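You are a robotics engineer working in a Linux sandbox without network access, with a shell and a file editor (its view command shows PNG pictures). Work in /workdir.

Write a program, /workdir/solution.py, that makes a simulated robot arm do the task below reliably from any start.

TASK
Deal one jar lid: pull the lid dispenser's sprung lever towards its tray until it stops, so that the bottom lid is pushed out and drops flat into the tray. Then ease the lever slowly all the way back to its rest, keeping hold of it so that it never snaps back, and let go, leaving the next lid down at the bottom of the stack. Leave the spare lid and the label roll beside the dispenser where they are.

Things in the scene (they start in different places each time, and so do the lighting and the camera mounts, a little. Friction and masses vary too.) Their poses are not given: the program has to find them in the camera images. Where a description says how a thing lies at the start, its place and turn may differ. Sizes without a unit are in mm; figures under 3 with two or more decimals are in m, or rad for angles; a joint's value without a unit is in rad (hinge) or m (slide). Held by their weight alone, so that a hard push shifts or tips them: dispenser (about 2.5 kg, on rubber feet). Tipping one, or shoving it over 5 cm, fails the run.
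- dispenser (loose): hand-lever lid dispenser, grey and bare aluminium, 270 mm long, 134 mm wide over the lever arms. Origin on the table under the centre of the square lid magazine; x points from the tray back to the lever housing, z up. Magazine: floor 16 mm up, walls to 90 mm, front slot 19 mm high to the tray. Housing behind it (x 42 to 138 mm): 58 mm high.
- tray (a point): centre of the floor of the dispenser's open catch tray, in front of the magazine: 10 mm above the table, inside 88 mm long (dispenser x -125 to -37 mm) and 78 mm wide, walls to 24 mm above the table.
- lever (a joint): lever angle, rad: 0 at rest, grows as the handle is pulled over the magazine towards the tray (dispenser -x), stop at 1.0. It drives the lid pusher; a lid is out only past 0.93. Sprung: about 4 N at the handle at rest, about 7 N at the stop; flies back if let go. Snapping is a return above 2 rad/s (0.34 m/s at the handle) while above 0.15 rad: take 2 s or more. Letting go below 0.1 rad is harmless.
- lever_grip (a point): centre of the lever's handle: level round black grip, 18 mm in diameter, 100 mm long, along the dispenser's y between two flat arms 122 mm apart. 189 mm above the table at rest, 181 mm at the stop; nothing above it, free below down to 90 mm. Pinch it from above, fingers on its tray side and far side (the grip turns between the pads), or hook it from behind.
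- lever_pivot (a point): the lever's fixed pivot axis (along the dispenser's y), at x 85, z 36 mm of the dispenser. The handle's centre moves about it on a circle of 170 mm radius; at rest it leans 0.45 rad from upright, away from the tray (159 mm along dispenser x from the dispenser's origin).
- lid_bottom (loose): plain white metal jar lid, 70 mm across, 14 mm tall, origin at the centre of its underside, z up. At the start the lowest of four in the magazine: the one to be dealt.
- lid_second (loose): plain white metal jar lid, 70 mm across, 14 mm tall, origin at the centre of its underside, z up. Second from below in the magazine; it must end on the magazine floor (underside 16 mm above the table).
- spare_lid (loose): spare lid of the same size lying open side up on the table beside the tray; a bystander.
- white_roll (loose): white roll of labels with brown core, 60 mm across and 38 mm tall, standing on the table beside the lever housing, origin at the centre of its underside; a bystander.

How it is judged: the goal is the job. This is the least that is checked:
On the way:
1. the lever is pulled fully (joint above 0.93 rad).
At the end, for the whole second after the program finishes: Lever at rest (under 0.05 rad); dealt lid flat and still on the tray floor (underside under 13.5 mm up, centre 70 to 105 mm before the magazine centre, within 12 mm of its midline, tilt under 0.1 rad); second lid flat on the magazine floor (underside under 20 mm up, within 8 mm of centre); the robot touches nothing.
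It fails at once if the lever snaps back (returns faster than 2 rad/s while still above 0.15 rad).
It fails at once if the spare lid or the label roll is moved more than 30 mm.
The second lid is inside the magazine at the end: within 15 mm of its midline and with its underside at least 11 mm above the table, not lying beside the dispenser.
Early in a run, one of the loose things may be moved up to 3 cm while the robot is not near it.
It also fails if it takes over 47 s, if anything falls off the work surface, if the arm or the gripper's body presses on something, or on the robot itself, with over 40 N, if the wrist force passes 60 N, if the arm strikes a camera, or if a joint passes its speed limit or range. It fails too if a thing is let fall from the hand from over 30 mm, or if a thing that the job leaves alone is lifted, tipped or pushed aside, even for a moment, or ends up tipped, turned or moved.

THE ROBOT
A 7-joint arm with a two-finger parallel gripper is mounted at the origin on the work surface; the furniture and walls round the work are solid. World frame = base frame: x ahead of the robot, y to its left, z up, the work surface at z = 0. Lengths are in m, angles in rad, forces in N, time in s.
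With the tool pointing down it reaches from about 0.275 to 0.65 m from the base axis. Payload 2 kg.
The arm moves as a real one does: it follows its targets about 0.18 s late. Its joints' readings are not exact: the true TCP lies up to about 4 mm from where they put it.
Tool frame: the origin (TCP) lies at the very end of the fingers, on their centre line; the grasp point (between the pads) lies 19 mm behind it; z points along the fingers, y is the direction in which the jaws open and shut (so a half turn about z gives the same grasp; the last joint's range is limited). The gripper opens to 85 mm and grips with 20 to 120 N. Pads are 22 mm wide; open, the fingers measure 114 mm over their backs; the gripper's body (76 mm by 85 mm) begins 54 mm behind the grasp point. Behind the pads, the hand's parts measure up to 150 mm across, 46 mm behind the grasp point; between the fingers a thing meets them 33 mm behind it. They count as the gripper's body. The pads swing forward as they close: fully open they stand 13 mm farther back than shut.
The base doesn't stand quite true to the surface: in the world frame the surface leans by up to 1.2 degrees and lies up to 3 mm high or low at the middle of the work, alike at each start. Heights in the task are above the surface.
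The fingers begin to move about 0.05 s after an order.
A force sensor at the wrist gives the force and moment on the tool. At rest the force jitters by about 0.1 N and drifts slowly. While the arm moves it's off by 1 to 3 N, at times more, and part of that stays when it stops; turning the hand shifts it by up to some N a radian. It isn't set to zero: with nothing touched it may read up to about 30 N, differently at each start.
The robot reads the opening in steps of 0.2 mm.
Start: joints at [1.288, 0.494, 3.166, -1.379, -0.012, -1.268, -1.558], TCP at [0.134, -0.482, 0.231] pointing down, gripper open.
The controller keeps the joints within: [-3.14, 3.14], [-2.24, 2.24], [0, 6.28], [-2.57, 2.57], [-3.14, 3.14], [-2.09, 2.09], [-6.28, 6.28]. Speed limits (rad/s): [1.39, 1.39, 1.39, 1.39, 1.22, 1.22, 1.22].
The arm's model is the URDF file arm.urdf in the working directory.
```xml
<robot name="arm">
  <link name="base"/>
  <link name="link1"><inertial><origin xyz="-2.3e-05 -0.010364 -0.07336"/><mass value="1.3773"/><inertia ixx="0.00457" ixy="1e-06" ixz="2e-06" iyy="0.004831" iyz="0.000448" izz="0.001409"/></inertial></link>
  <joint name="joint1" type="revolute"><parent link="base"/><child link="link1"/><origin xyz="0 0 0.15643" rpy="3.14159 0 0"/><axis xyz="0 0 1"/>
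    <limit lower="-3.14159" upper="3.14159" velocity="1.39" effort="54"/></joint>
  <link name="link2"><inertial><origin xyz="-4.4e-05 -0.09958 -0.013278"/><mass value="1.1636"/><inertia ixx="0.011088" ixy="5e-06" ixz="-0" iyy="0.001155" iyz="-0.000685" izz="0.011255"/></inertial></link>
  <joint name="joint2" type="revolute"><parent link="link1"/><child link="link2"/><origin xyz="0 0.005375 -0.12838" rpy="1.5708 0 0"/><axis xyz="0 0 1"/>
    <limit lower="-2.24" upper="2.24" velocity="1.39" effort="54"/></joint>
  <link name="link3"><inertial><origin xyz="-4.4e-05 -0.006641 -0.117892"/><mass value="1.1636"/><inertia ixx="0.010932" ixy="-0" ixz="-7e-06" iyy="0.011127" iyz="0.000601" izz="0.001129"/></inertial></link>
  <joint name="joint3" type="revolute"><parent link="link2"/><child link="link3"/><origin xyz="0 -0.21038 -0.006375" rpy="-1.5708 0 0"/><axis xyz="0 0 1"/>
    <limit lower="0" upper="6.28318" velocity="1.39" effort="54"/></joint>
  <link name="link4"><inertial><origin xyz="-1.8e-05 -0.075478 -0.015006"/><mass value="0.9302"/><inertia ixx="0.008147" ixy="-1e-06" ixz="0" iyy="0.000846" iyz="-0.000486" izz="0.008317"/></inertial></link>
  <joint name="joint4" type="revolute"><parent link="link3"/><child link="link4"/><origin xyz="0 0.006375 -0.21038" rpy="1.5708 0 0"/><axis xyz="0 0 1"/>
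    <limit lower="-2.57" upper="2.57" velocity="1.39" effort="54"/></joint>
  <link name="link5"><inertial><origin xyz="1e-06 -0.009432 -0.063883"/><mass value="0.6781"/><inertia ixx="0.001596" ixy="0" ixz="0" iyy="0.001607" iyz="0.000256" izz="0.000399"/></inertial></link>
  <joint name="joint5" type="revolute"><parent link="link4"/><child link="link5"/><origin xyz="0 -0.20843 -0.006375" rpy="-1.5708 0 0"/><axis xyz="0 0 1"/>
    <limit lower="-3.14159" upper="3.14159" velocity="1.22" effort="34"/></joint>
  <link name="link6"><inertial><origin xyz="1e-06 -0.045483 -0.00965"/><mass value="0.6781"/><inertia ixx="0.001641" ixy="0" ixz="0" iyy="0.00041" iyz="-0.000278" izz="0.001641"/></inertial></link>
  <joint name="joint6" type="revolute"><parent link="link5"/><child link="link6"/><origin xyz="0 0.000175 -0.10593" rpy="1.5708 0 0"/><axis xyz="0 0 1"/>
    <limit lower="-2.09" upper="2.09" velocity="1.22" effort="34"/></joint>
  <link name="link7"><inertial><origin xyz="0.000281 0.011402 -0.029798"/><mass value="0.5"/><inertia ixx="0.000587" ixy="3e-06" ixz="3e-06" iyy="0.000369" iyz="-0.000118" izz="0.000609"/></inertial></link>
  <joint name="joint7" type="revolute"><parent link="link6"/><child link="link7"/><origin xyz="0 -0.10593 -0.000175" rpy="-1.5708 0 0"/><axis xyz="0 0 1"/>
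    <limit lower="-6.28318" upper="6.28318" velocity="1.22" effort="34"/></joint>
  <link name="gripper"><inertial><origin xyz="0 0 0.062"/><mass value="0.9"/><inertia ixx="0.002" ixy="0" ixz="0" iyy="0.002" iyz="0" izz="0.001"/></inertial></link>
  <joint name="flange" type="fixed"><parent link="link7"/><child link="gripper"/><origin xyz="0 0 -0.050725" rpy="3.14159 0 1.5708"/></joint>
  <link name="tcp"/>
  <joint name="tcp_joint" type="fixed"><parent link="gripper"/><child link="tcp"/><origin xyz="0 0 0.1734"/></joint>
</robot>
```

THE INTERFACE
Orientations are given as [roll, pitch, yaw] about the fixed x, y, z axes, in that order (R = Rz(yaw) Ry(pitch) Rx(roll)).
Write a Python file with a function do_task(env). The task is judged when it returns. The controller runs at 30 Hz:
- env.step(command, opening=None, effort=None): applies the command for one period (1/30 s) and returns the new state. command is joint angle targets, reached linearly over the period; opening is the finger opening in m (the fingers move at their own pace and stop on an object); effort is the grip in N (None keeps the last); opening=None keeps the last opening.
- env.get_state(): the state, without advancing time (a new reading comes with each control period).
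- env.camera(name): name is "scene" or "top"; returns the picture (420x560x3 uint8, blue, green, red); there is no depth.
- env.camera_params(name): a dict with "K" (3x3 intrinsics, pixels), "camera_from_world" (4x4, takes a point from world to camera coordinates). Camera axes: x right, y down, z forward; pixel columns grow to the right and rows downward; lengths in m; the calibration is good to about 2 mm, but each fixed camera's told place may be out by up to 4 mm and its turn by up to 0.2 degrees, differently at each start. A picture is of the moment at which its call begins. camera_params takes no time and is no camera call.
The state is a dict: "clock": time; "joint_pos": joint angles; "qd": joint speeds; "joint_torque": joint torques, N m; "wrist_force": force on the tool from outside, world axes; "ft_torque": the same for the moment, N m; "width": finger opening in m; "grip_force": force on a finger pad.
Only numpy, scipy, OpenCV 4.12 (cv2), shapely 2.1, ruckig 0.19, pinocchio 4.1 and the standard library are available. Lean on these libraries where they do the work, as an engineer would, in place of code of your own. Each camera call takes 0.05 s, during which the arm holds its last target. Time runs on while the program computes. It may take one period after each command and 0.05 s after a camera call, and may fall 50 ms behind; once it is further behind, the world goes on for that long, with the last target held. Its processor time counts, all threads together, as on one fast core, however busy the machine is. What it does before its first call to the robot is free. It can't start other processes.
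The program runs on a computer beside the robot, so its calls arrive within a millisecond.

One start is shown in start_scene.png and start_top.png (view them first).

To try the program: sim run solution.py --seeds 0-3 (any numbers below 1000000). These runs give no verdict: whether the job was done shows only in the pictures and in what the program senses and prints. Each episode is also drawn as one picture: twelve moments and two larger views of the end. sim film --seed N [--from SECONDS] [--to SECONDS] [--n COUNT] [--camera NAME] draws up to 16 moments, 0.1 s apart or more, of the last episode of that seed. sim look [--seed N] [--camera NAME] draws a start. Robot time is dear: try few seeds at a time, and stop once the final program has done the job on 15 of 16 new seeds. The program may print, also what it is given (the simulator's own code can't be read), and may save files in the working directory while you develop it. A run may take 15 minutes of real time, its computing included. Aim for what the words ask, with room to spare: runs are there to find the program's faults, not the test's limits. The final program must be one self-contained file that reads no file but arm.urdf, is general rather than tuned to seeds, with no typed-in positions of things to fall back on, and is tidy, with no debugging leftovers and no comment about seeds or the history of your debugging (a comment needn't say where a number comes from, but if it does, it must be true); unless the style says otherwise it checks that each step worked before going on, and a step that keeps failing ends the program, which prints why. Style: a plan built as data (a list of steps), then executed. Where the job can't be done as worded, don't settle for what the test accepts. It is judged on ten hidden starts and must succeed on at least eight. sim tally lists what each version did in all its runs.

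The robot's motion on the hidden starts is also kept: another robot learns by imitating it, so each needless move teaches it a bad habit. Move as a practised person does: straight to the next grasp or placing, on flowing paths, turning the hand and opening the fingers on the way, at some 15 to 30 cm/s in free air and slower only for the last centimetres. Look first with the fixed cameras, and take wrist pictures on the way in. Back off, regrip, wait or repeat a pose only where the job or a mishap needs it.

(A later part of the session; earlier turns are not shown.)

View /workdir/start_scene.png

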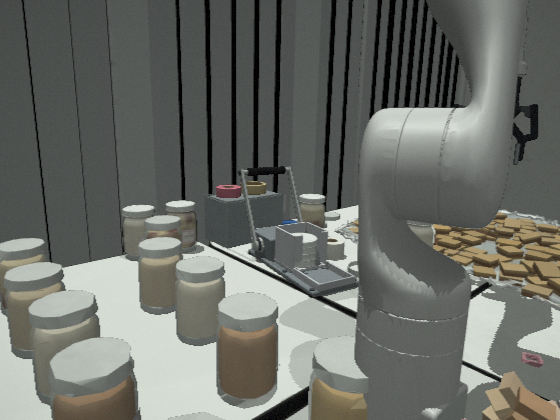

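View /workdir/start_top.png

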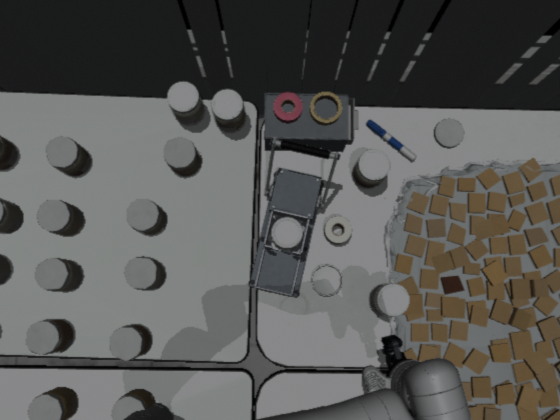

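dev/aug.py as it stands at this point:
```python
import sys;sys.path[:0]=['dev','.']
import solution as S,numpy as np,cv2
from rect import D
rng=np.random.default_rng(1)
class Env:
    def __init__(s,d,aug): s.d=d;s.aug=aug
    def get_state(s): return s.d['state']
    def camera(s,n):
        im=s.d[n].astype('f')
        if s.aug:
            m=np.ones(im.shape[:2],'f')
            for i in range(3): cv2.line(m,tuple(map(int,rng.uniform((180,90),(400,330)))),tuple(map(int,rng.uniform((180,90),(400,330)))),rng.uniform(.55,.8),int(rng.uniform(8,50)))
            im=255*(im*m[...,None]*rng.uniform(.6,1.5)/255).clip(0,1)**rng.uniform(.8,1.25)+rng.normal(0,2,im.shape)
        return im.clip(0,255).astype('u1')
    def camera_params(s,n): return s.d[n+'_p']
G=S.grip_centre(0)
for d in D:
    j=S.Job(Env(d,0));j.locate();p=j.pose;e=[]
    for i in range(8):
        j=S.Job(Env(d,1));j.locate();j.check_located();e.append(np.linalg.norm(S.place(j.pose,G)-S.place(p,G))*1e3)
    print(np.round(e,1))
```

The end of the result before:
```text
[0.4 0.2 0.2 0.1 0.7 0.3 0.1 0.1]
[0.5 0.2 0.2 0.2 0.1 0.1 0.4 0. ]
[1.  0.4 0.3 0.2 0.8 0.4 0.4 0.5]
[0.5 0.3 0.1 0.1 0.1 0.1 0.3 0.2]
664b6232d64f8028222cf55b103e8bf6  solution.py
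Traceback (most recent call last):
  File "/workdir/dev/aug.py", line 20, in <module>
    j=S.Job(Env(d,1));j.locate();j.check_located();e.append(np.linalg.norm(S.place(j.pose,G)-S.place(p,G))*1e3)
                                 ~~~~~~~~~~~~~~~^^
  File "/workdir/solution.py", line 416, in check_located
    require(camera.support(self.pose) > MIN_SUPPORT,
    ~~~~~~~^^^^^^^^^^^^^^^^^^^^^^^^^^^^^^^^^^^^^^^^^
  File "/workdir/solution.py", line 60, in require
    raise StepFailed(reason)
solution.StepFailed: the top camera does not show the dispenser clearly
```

```bash
cd /workdir; sed -i 's/j.check_located();e.append(\(.*\))$/e.append((\1,100*j.top.support(j.pose),100*j.scene.support(j.pose),100*j.top.support(p)))/; s/print(np.round(e,1))/e=np.array(e);print(e[e[:,0].argsort()[-2:]].round(1).tolist(),e[:,1:3].min(0).round())/' dev/aug.py; sed -i 's/range(8)/range(12)/' dev/aug.py; OMP_NUM_THREADS=1 python dev/aug.py
```

```text
[[0.4, 83.7, 87.6, 83.8], [0.7, 87.8, 85.4, 87.7]] [83. 84.]
[[0.2, 91.6, 96.3, 91.6], [0.4, 92.0, 95.8, 92.1]] [88. 93.]
[[0.8, 94.1, 77.3, 94.0], [0.9, 91.8, 80.2, 91.7]] [92. 76.]
[[0.6, 87.2, 83.0, 87.8], [0.6, 88.7, 85.2, 88.9]] [84. 83.]
[[0.4, 85.8, 93.4, 85.6], [77.2, 35.3, 33.2, 46.0]] [35. 33.]
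[[0.3, 93.1, 92.7, 93.2], [0.3, 90.9, 91.9, 91.0]] [91. 91.]
[[0.4, 80.0, 82.3, 79.6], [0.6, 82.5, 85.6, 82.2]] [77. 80.]
[[0.2, 93.2, 88.4, 93.1], [0.2, 89.0, 87.2, 89.1]] [88. 87.]
[[0.5, 88.3, 88.6, 88.0], [0.8, 90.9, 83.4, 91.0]] [85. 83.]
[[0.3, 96.6, 79.0, 96.5], [0.4, 95.0, 75.4, 95.0]] [95. 74.]
[[0.3, 90.9, 85.4, 90.9], [0.3, 90.8, 83.2, 91.0]] [89. 79.]
[[0.3, 85.7, 77.9, 85.9], [0.3, 85.0, 75.3, 85.6]] [84. 71.]
```

```bash
cd /workdir; sim run solution.py --seeds 100-107 | tee /tmp/f1.txt
```

```text
seed 100: ran (12.28 s)
  peaks (forces smoothed over 0.04 s; joint_speed as a share of its limit): {'wrist_N': 14.64, 'joint_speed': 0.61}
  printed:
    Lid dealt; lever back at rest.
seed 101: ran (12.78 s, 0.07 s of it while the program computed)
  peaks (forces smoothed over 0.04 s; joint_speed as a share of its limit): {'wrist_N': 14.3, 'joint_speed': 0.43}
  printed:
    Lid dealt; lever back at rest.
seed 102: ran (12.42 s)
  peaks (forces smoothed over 0.04 s; joint_speed as a share of its limit): {'wrist_N': 14.62, 'joint_speed': 0.55}
  printed:
    Lid dealt; lever back at rest.
seed 103: ran (12.72 s, 0.13 s of it while the program computed)
  peaks (forces smoothed over 0.04 s; joint_speed as a share of its limit): {'wrist_N': 15.86, 'joint_speed': 0.41}
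  printed:
    Lid dealt; lever back at rest.
seed 104: ran (12.53 s, 0.08 s of it while the program computed)
  peaks (forces smoothed over 0.04 s; joint_speed as a share of its limit): {'wrist_N': 13.23, 'joint_speed': 0.59}
  printed:
    Lid dealt; lever back at rest.
seed 105: ran (12.82 s, 0.07 s of it while the program computed)
  peaks (forces smoothed over 0.04 s; joint_speed as a share of its limit): {'wrist_N': 13.87, 'joint_speed': 0.47}
  printed:
    Lid dealt; lever back at rest.
seed 106: ran (12.67 s, 0.12 s of it while the program computed)
  peaks (forces smoothed over 0.04 s; joint_speed as a share of its limit): {'wrist_N': 14.64, 'joint_speed': 0.4}
  printed:
    Lid dealt; lever back at rest.
seed 107: ran (12.8 s, 0.12 s of it while the program computed)
  peaks (forces smoothed over 0.04 s; joint_speed as a share of its limit): {'wrist_N': 13.9, 'joint_speed': 0.4}
  printed:
    Lid dealt; lever back at rest.
seed 100 drawn, picture: /workdir/pics/film_30_100.png
seed 101 drawn, picture: /workdir/pics/film_30_101.png
seed 102 drawn, picture: /workdir/pics/film_30_102.png
seed 103 drawn, picture: /workdir/pics/film_30_103.png
seed 104 drawn, picture: /workdir/pics/film_30_104.png
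seed 105 drawn, picture: /workdir/pics/film_30_105.png
seed 106 drawn, picture: /workdir/pics/film_30_106.png
seed 107 drawn, picture: /workdir/pics/film_30_107.png
8 run
```

```bash
cd /workdir; sim run solution.py --seeds 108-115 | tee /tmp/f2.txt
python - <<'E'
import cv2,re,numpy as np
for k in (1,2):
    t=[]
    for f in re.findall(r'picture: (\S+)',open(f'/tmp/f{k}.txt').read()):
        im=cv2.imread(f)
        r=cv2.resize(np.hstack([im[785:1035,190:420],im[785:1035,770:1010]]),None,fx=2,fy=2,interpolation=cv2.INTER_CUBIC);cv2.putText(r,f[-7:-4],(5,20),0,.7,(0,255,255),2);t.append(r)
    cv2.imwrite(f'/tmp/end{k}.png',np.vstack([np.hstack(t[i:i+2]) for i in range(0,8,2)]))
E
```

View /tmp/end1.png

View /tmp/end2.png

```text
seed 108: ran (12.55 s, 0.07 s of it while the program computed)
  peaks (forces smoothed over 0.04 s; joint_speed as a share of its limit): {'wrist_N': 14.36, 'joint_speed': 0.48}
  printed:
    Lid dealt; lever back at rest.
seed 109: ran (12.62 s, 0.07 s of it while the program computed)
  peaks (forces smoothed over 0.04 s; joint_speed as a share of its limit): {'wrist_N': 13.83, 'joint_speed': 0.51}
  printed:
    Lid dealt; lever back at rest.
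seed 110: ran (12.5 s, 0.05 s of it while the program computed)
  peaks (forces smoothed over 0.04 s; joint_speed as a share of its limit): {'wrist_N': 13.55, 'joint_speed': 0.42}
  printed:
    Lid dealt; lever back at rest.
seed 111: ran (12.37 s, 0.08 s of it while the program computed)
  peaks (forces smoothed over 0.04 s; joint_speed as a share of its limit): {'wrist_N': 13.52, 'joint_speed': 0.4}
  printed:
    Lid dealt; lever back at rest.
seed 112: ran (12.51 s, 0.06 s of it while the program computed)
  peaks (forces smoothed over 0.04 s; joint_speed as a share of its limit): {'wrist_N': 14.21, 'joint_speed': 0.65}
  printed:
    Lid dealt; lever back at rest.
seed 113: ran (12.81 s, 0.06 s of it while the program computed)
  peaks (forces smoothed over 0.04 s; joint_speed as a share of its limit): {'wrist_N': 14.92, 'joint_speed': 0.43}
  printed:
    Lid dealt; lever back at rest.
seed 114: ran (12.39 s, 0.07 s of it while the program computed)
  peaks (forces smoothed over 0.04 s; joint_speed as a share of its limit): {'wrist_N': 14.17, 'joint_speed': 0.41}
  printed:
    Lid dealt; lever back at rest.
seed 115: ran (12.55 s)
  peaks (forces smoothed over 0.04 s; joint_speed as a share of its limit): {'wrist_N': 13.94, 'joint_speed': 0.4}
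  printed:
    Lid dealt; lever back at rest.
seed 108 drawn, picture: /workdir/pics/film_38_108.png
seed 109 drawn, picture: /workdir/pics/film_38_109.png
seed 110 drawn, picture: /workdir/pics/film_38_110.png
seed 111 drawn, picture: /workdir/pics/film_38_111.png
seed 112 drawn, picture: /workdir/pics/film_38_112.png
seed 113 drawn, picture: /workdir/pics/film_38_113.png
seed 114 drawn, picture: /workdir/pics/film_38_114.png
seed 115 drawn, picture: /workdir/pics/film_38_115.png
8 run
```

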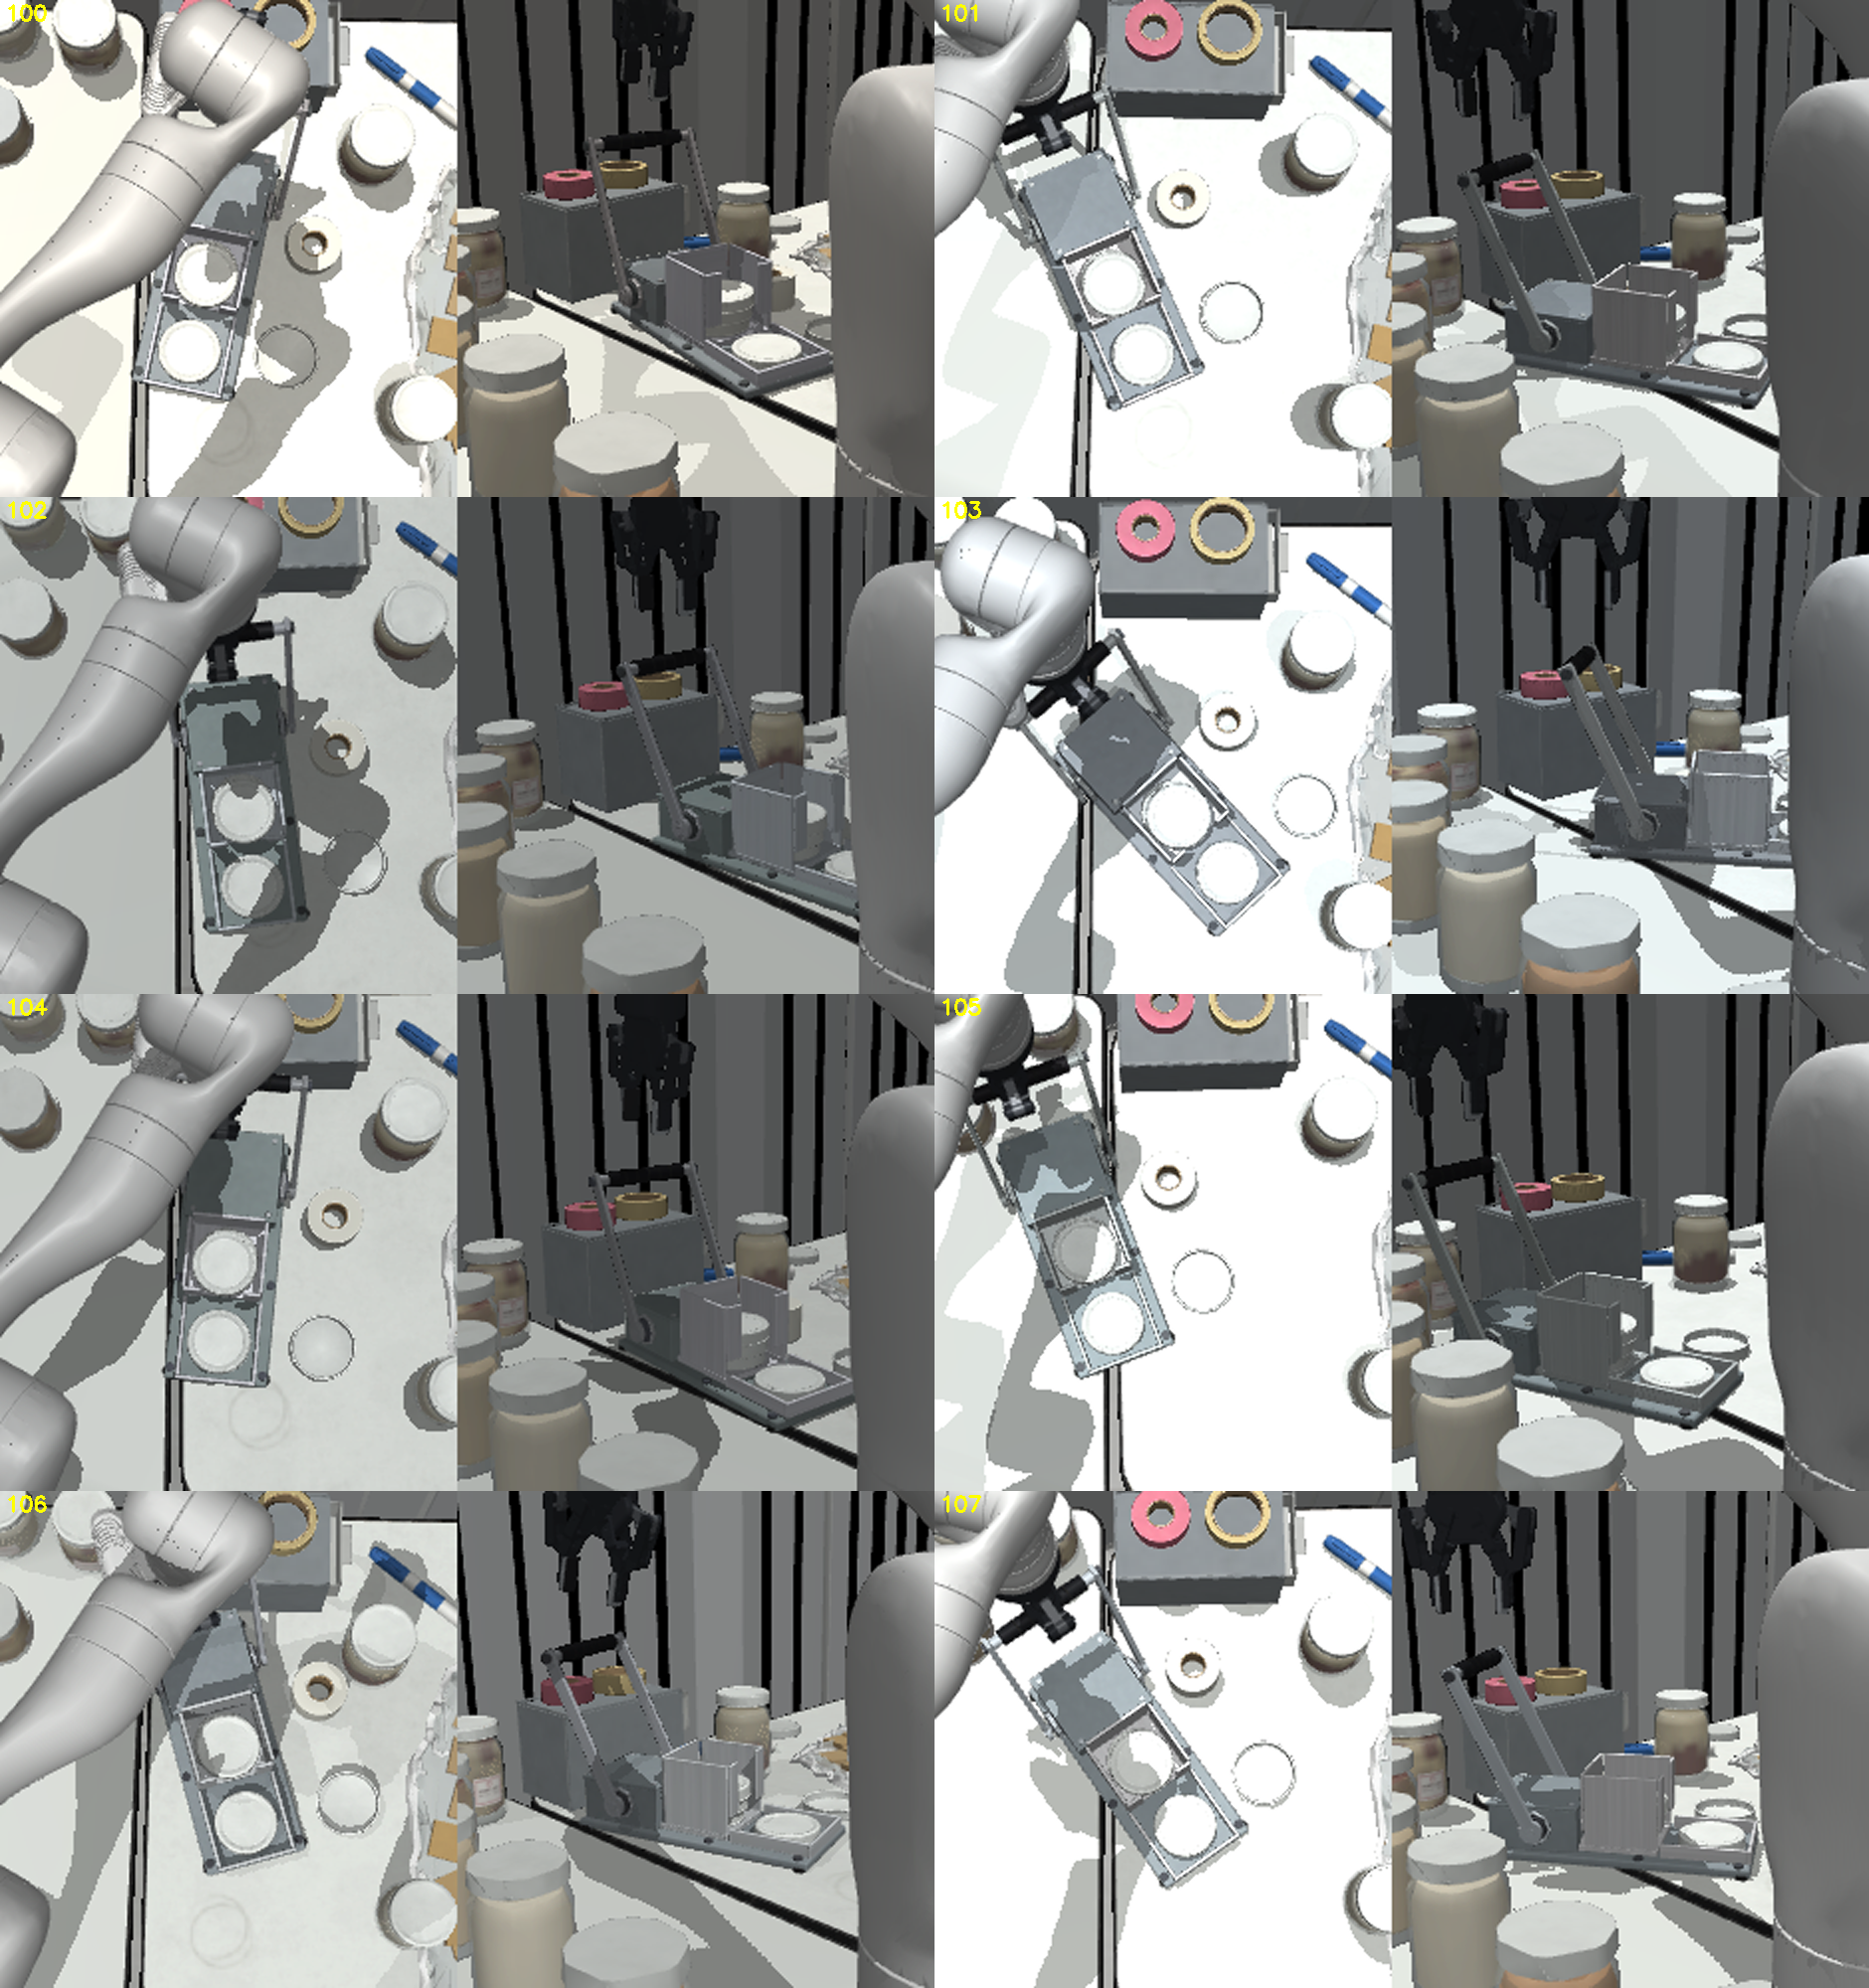

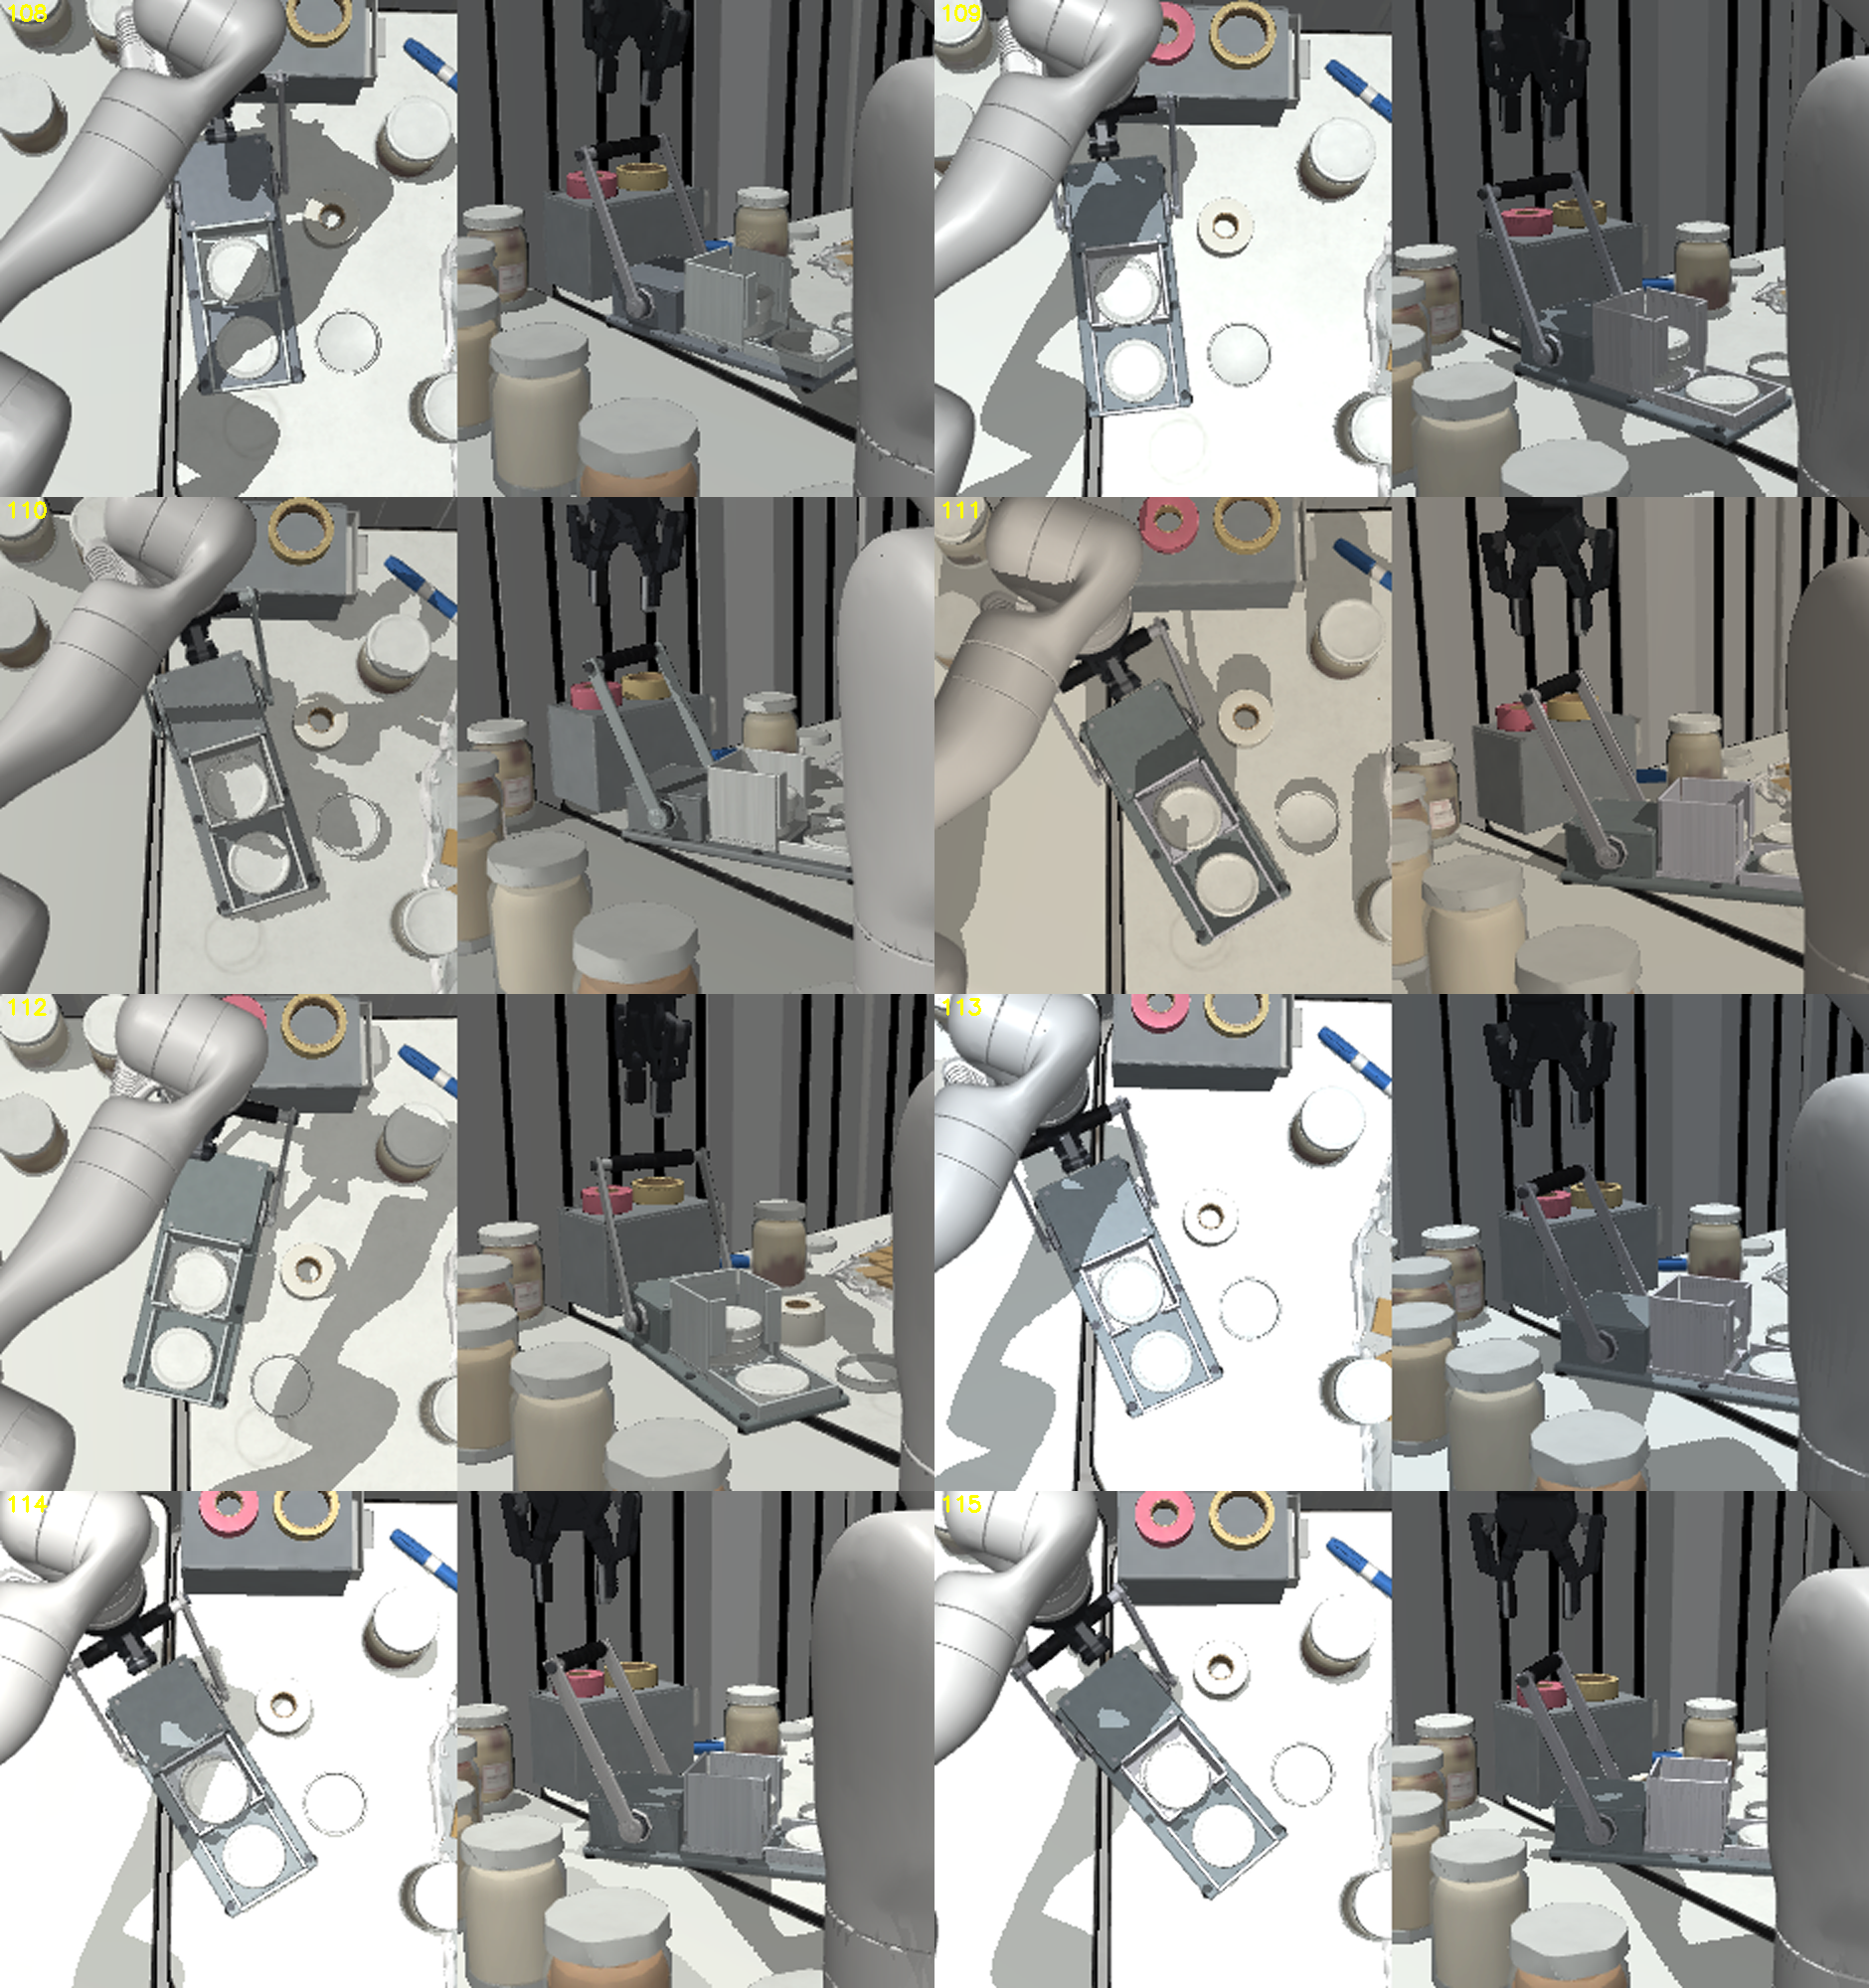

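```bash
cd /workdir; mv probe.py logged.py injA.py injB.py data logs dev/; rm -rf __pycache__; md5sum solution.py; sim tally; ls
```

```text
664b6232d64f8028222cf55b103e8bf6  solution.py
version 1, probe.py: 12 runs, on seeds 0-11; peak wrist force 0 N, highest fall 0 mm, largest shift of a thing to be left alone 1 mm
version 2, logged.py: 2 runs, on seeds 1-2; peak wrist force 14 N, highest fall 2 mm, largest shift of a thing to be left alone 16 mm
version 3, logged.py: 6 runs, on seeds 3-8; peak wrist force 16 N, highest fall 2 mm, largest shift of a thing to be left alone 15 mm
version 4, injA.py: 1 runs, on seeds 0; peak wrist force 15 N, highest fall 1 mm, largest shift of a thing to be left alone 15 mm
version 5, injB.py: 1 runs, on seeds 9; peak wrist force 30 N, highest fall 1 mm, largest shift of a thing to be left alone 15 mm
version 6, solution.py as it stands: 16 runs, on seeds 100-115; peak wrist force 16 N, highest fall 2 mm, largest shift of a thing to be left alone 16 mm
arm.urdf
dev
pics
solution.py
start_scene.png
start_top.png
```

```bash
cd /workdir; for s in $(seq 100 115); do sim film --seed $s --n 2 --camera top; done > /tmp/films.txt; head -3 /tmp/films.txt; python - <<'E'
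import cv2,re,numpy as np
F=re.findall(r'(/workdir\S+png)',open('/tmp/films.txt').read());t=[]
for f in F:
    im=cv2.imread(f);h,w=im.shape[:2];W=round(h*4/3)
    a,b=[cv2.cvtColor(cv2.resize(im[:,i*W:(i+1)*W],(560,420)),cv2.COLOR_BGR2GRAY)[130:350,190:410] for i in (0,1)]
    t.append(cv2.resize(np.dstack([a,a,b]),None,fx=2,fy=2,interpolation=cv2.INTER_CUBIC))
print(im.shape,len(t));cv2.imwrite('/tmp/ov.png',np.vstack([np.hstack(t[i:i+4]) for i in range(0,16,4)]))
E
```

View /tmp/ov.png

```text
picture: /workdir/pics/part_0_100.png
picture: /workdir/pics/part_1_101.png
picture: /workdir/pics/part_2_102.png
(450, 1200, 3) 16
```

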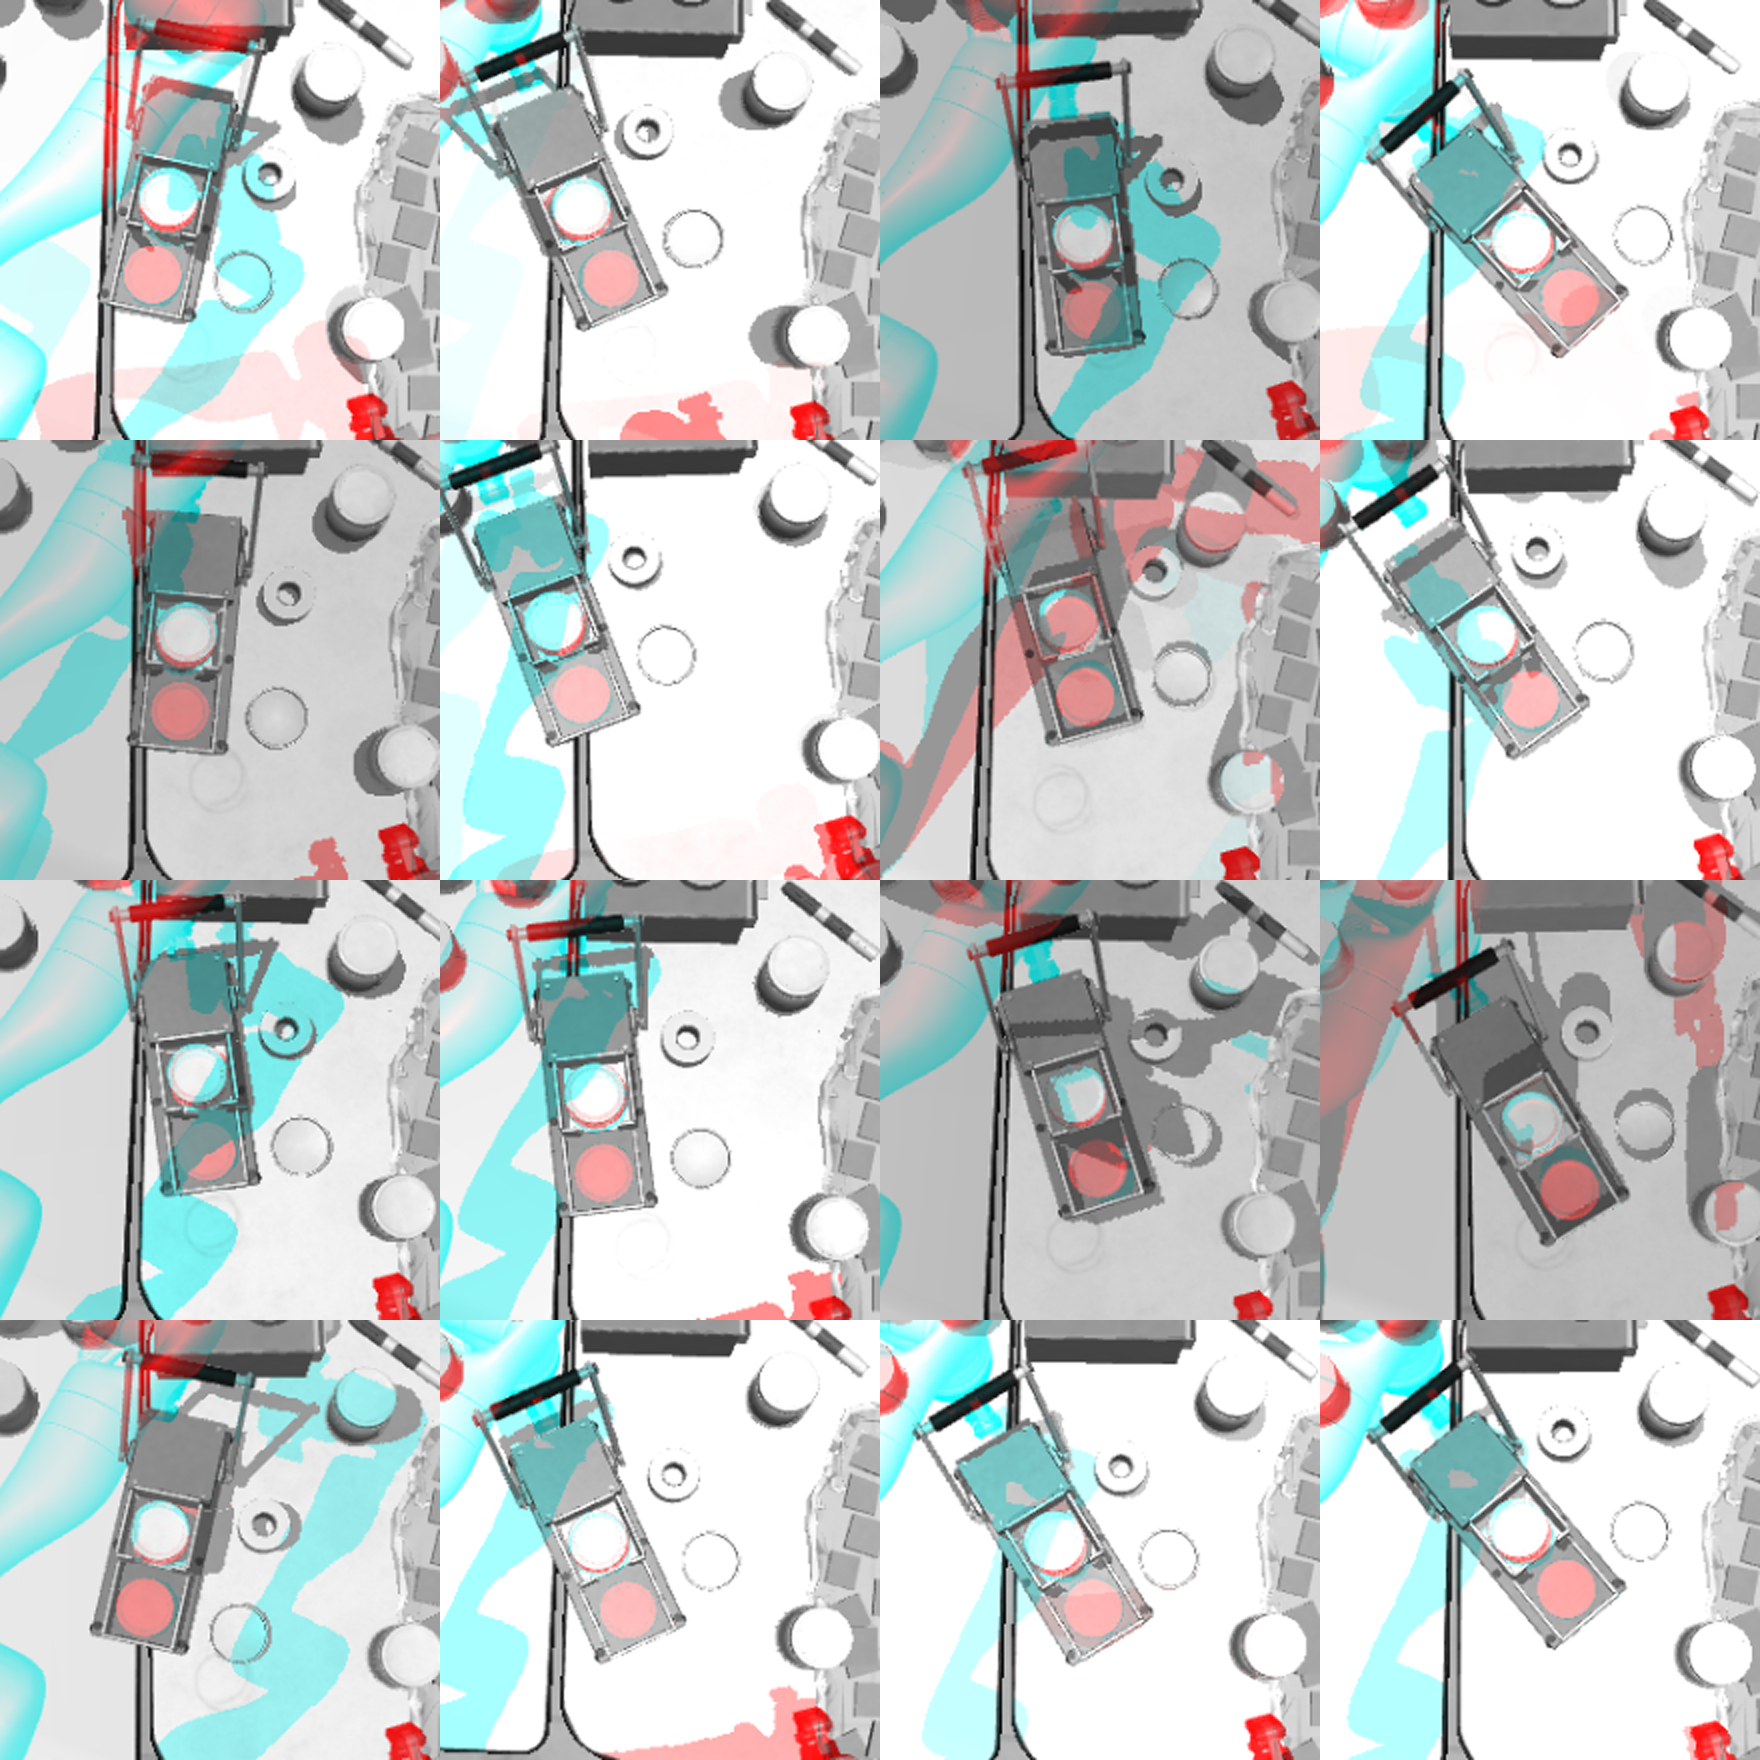

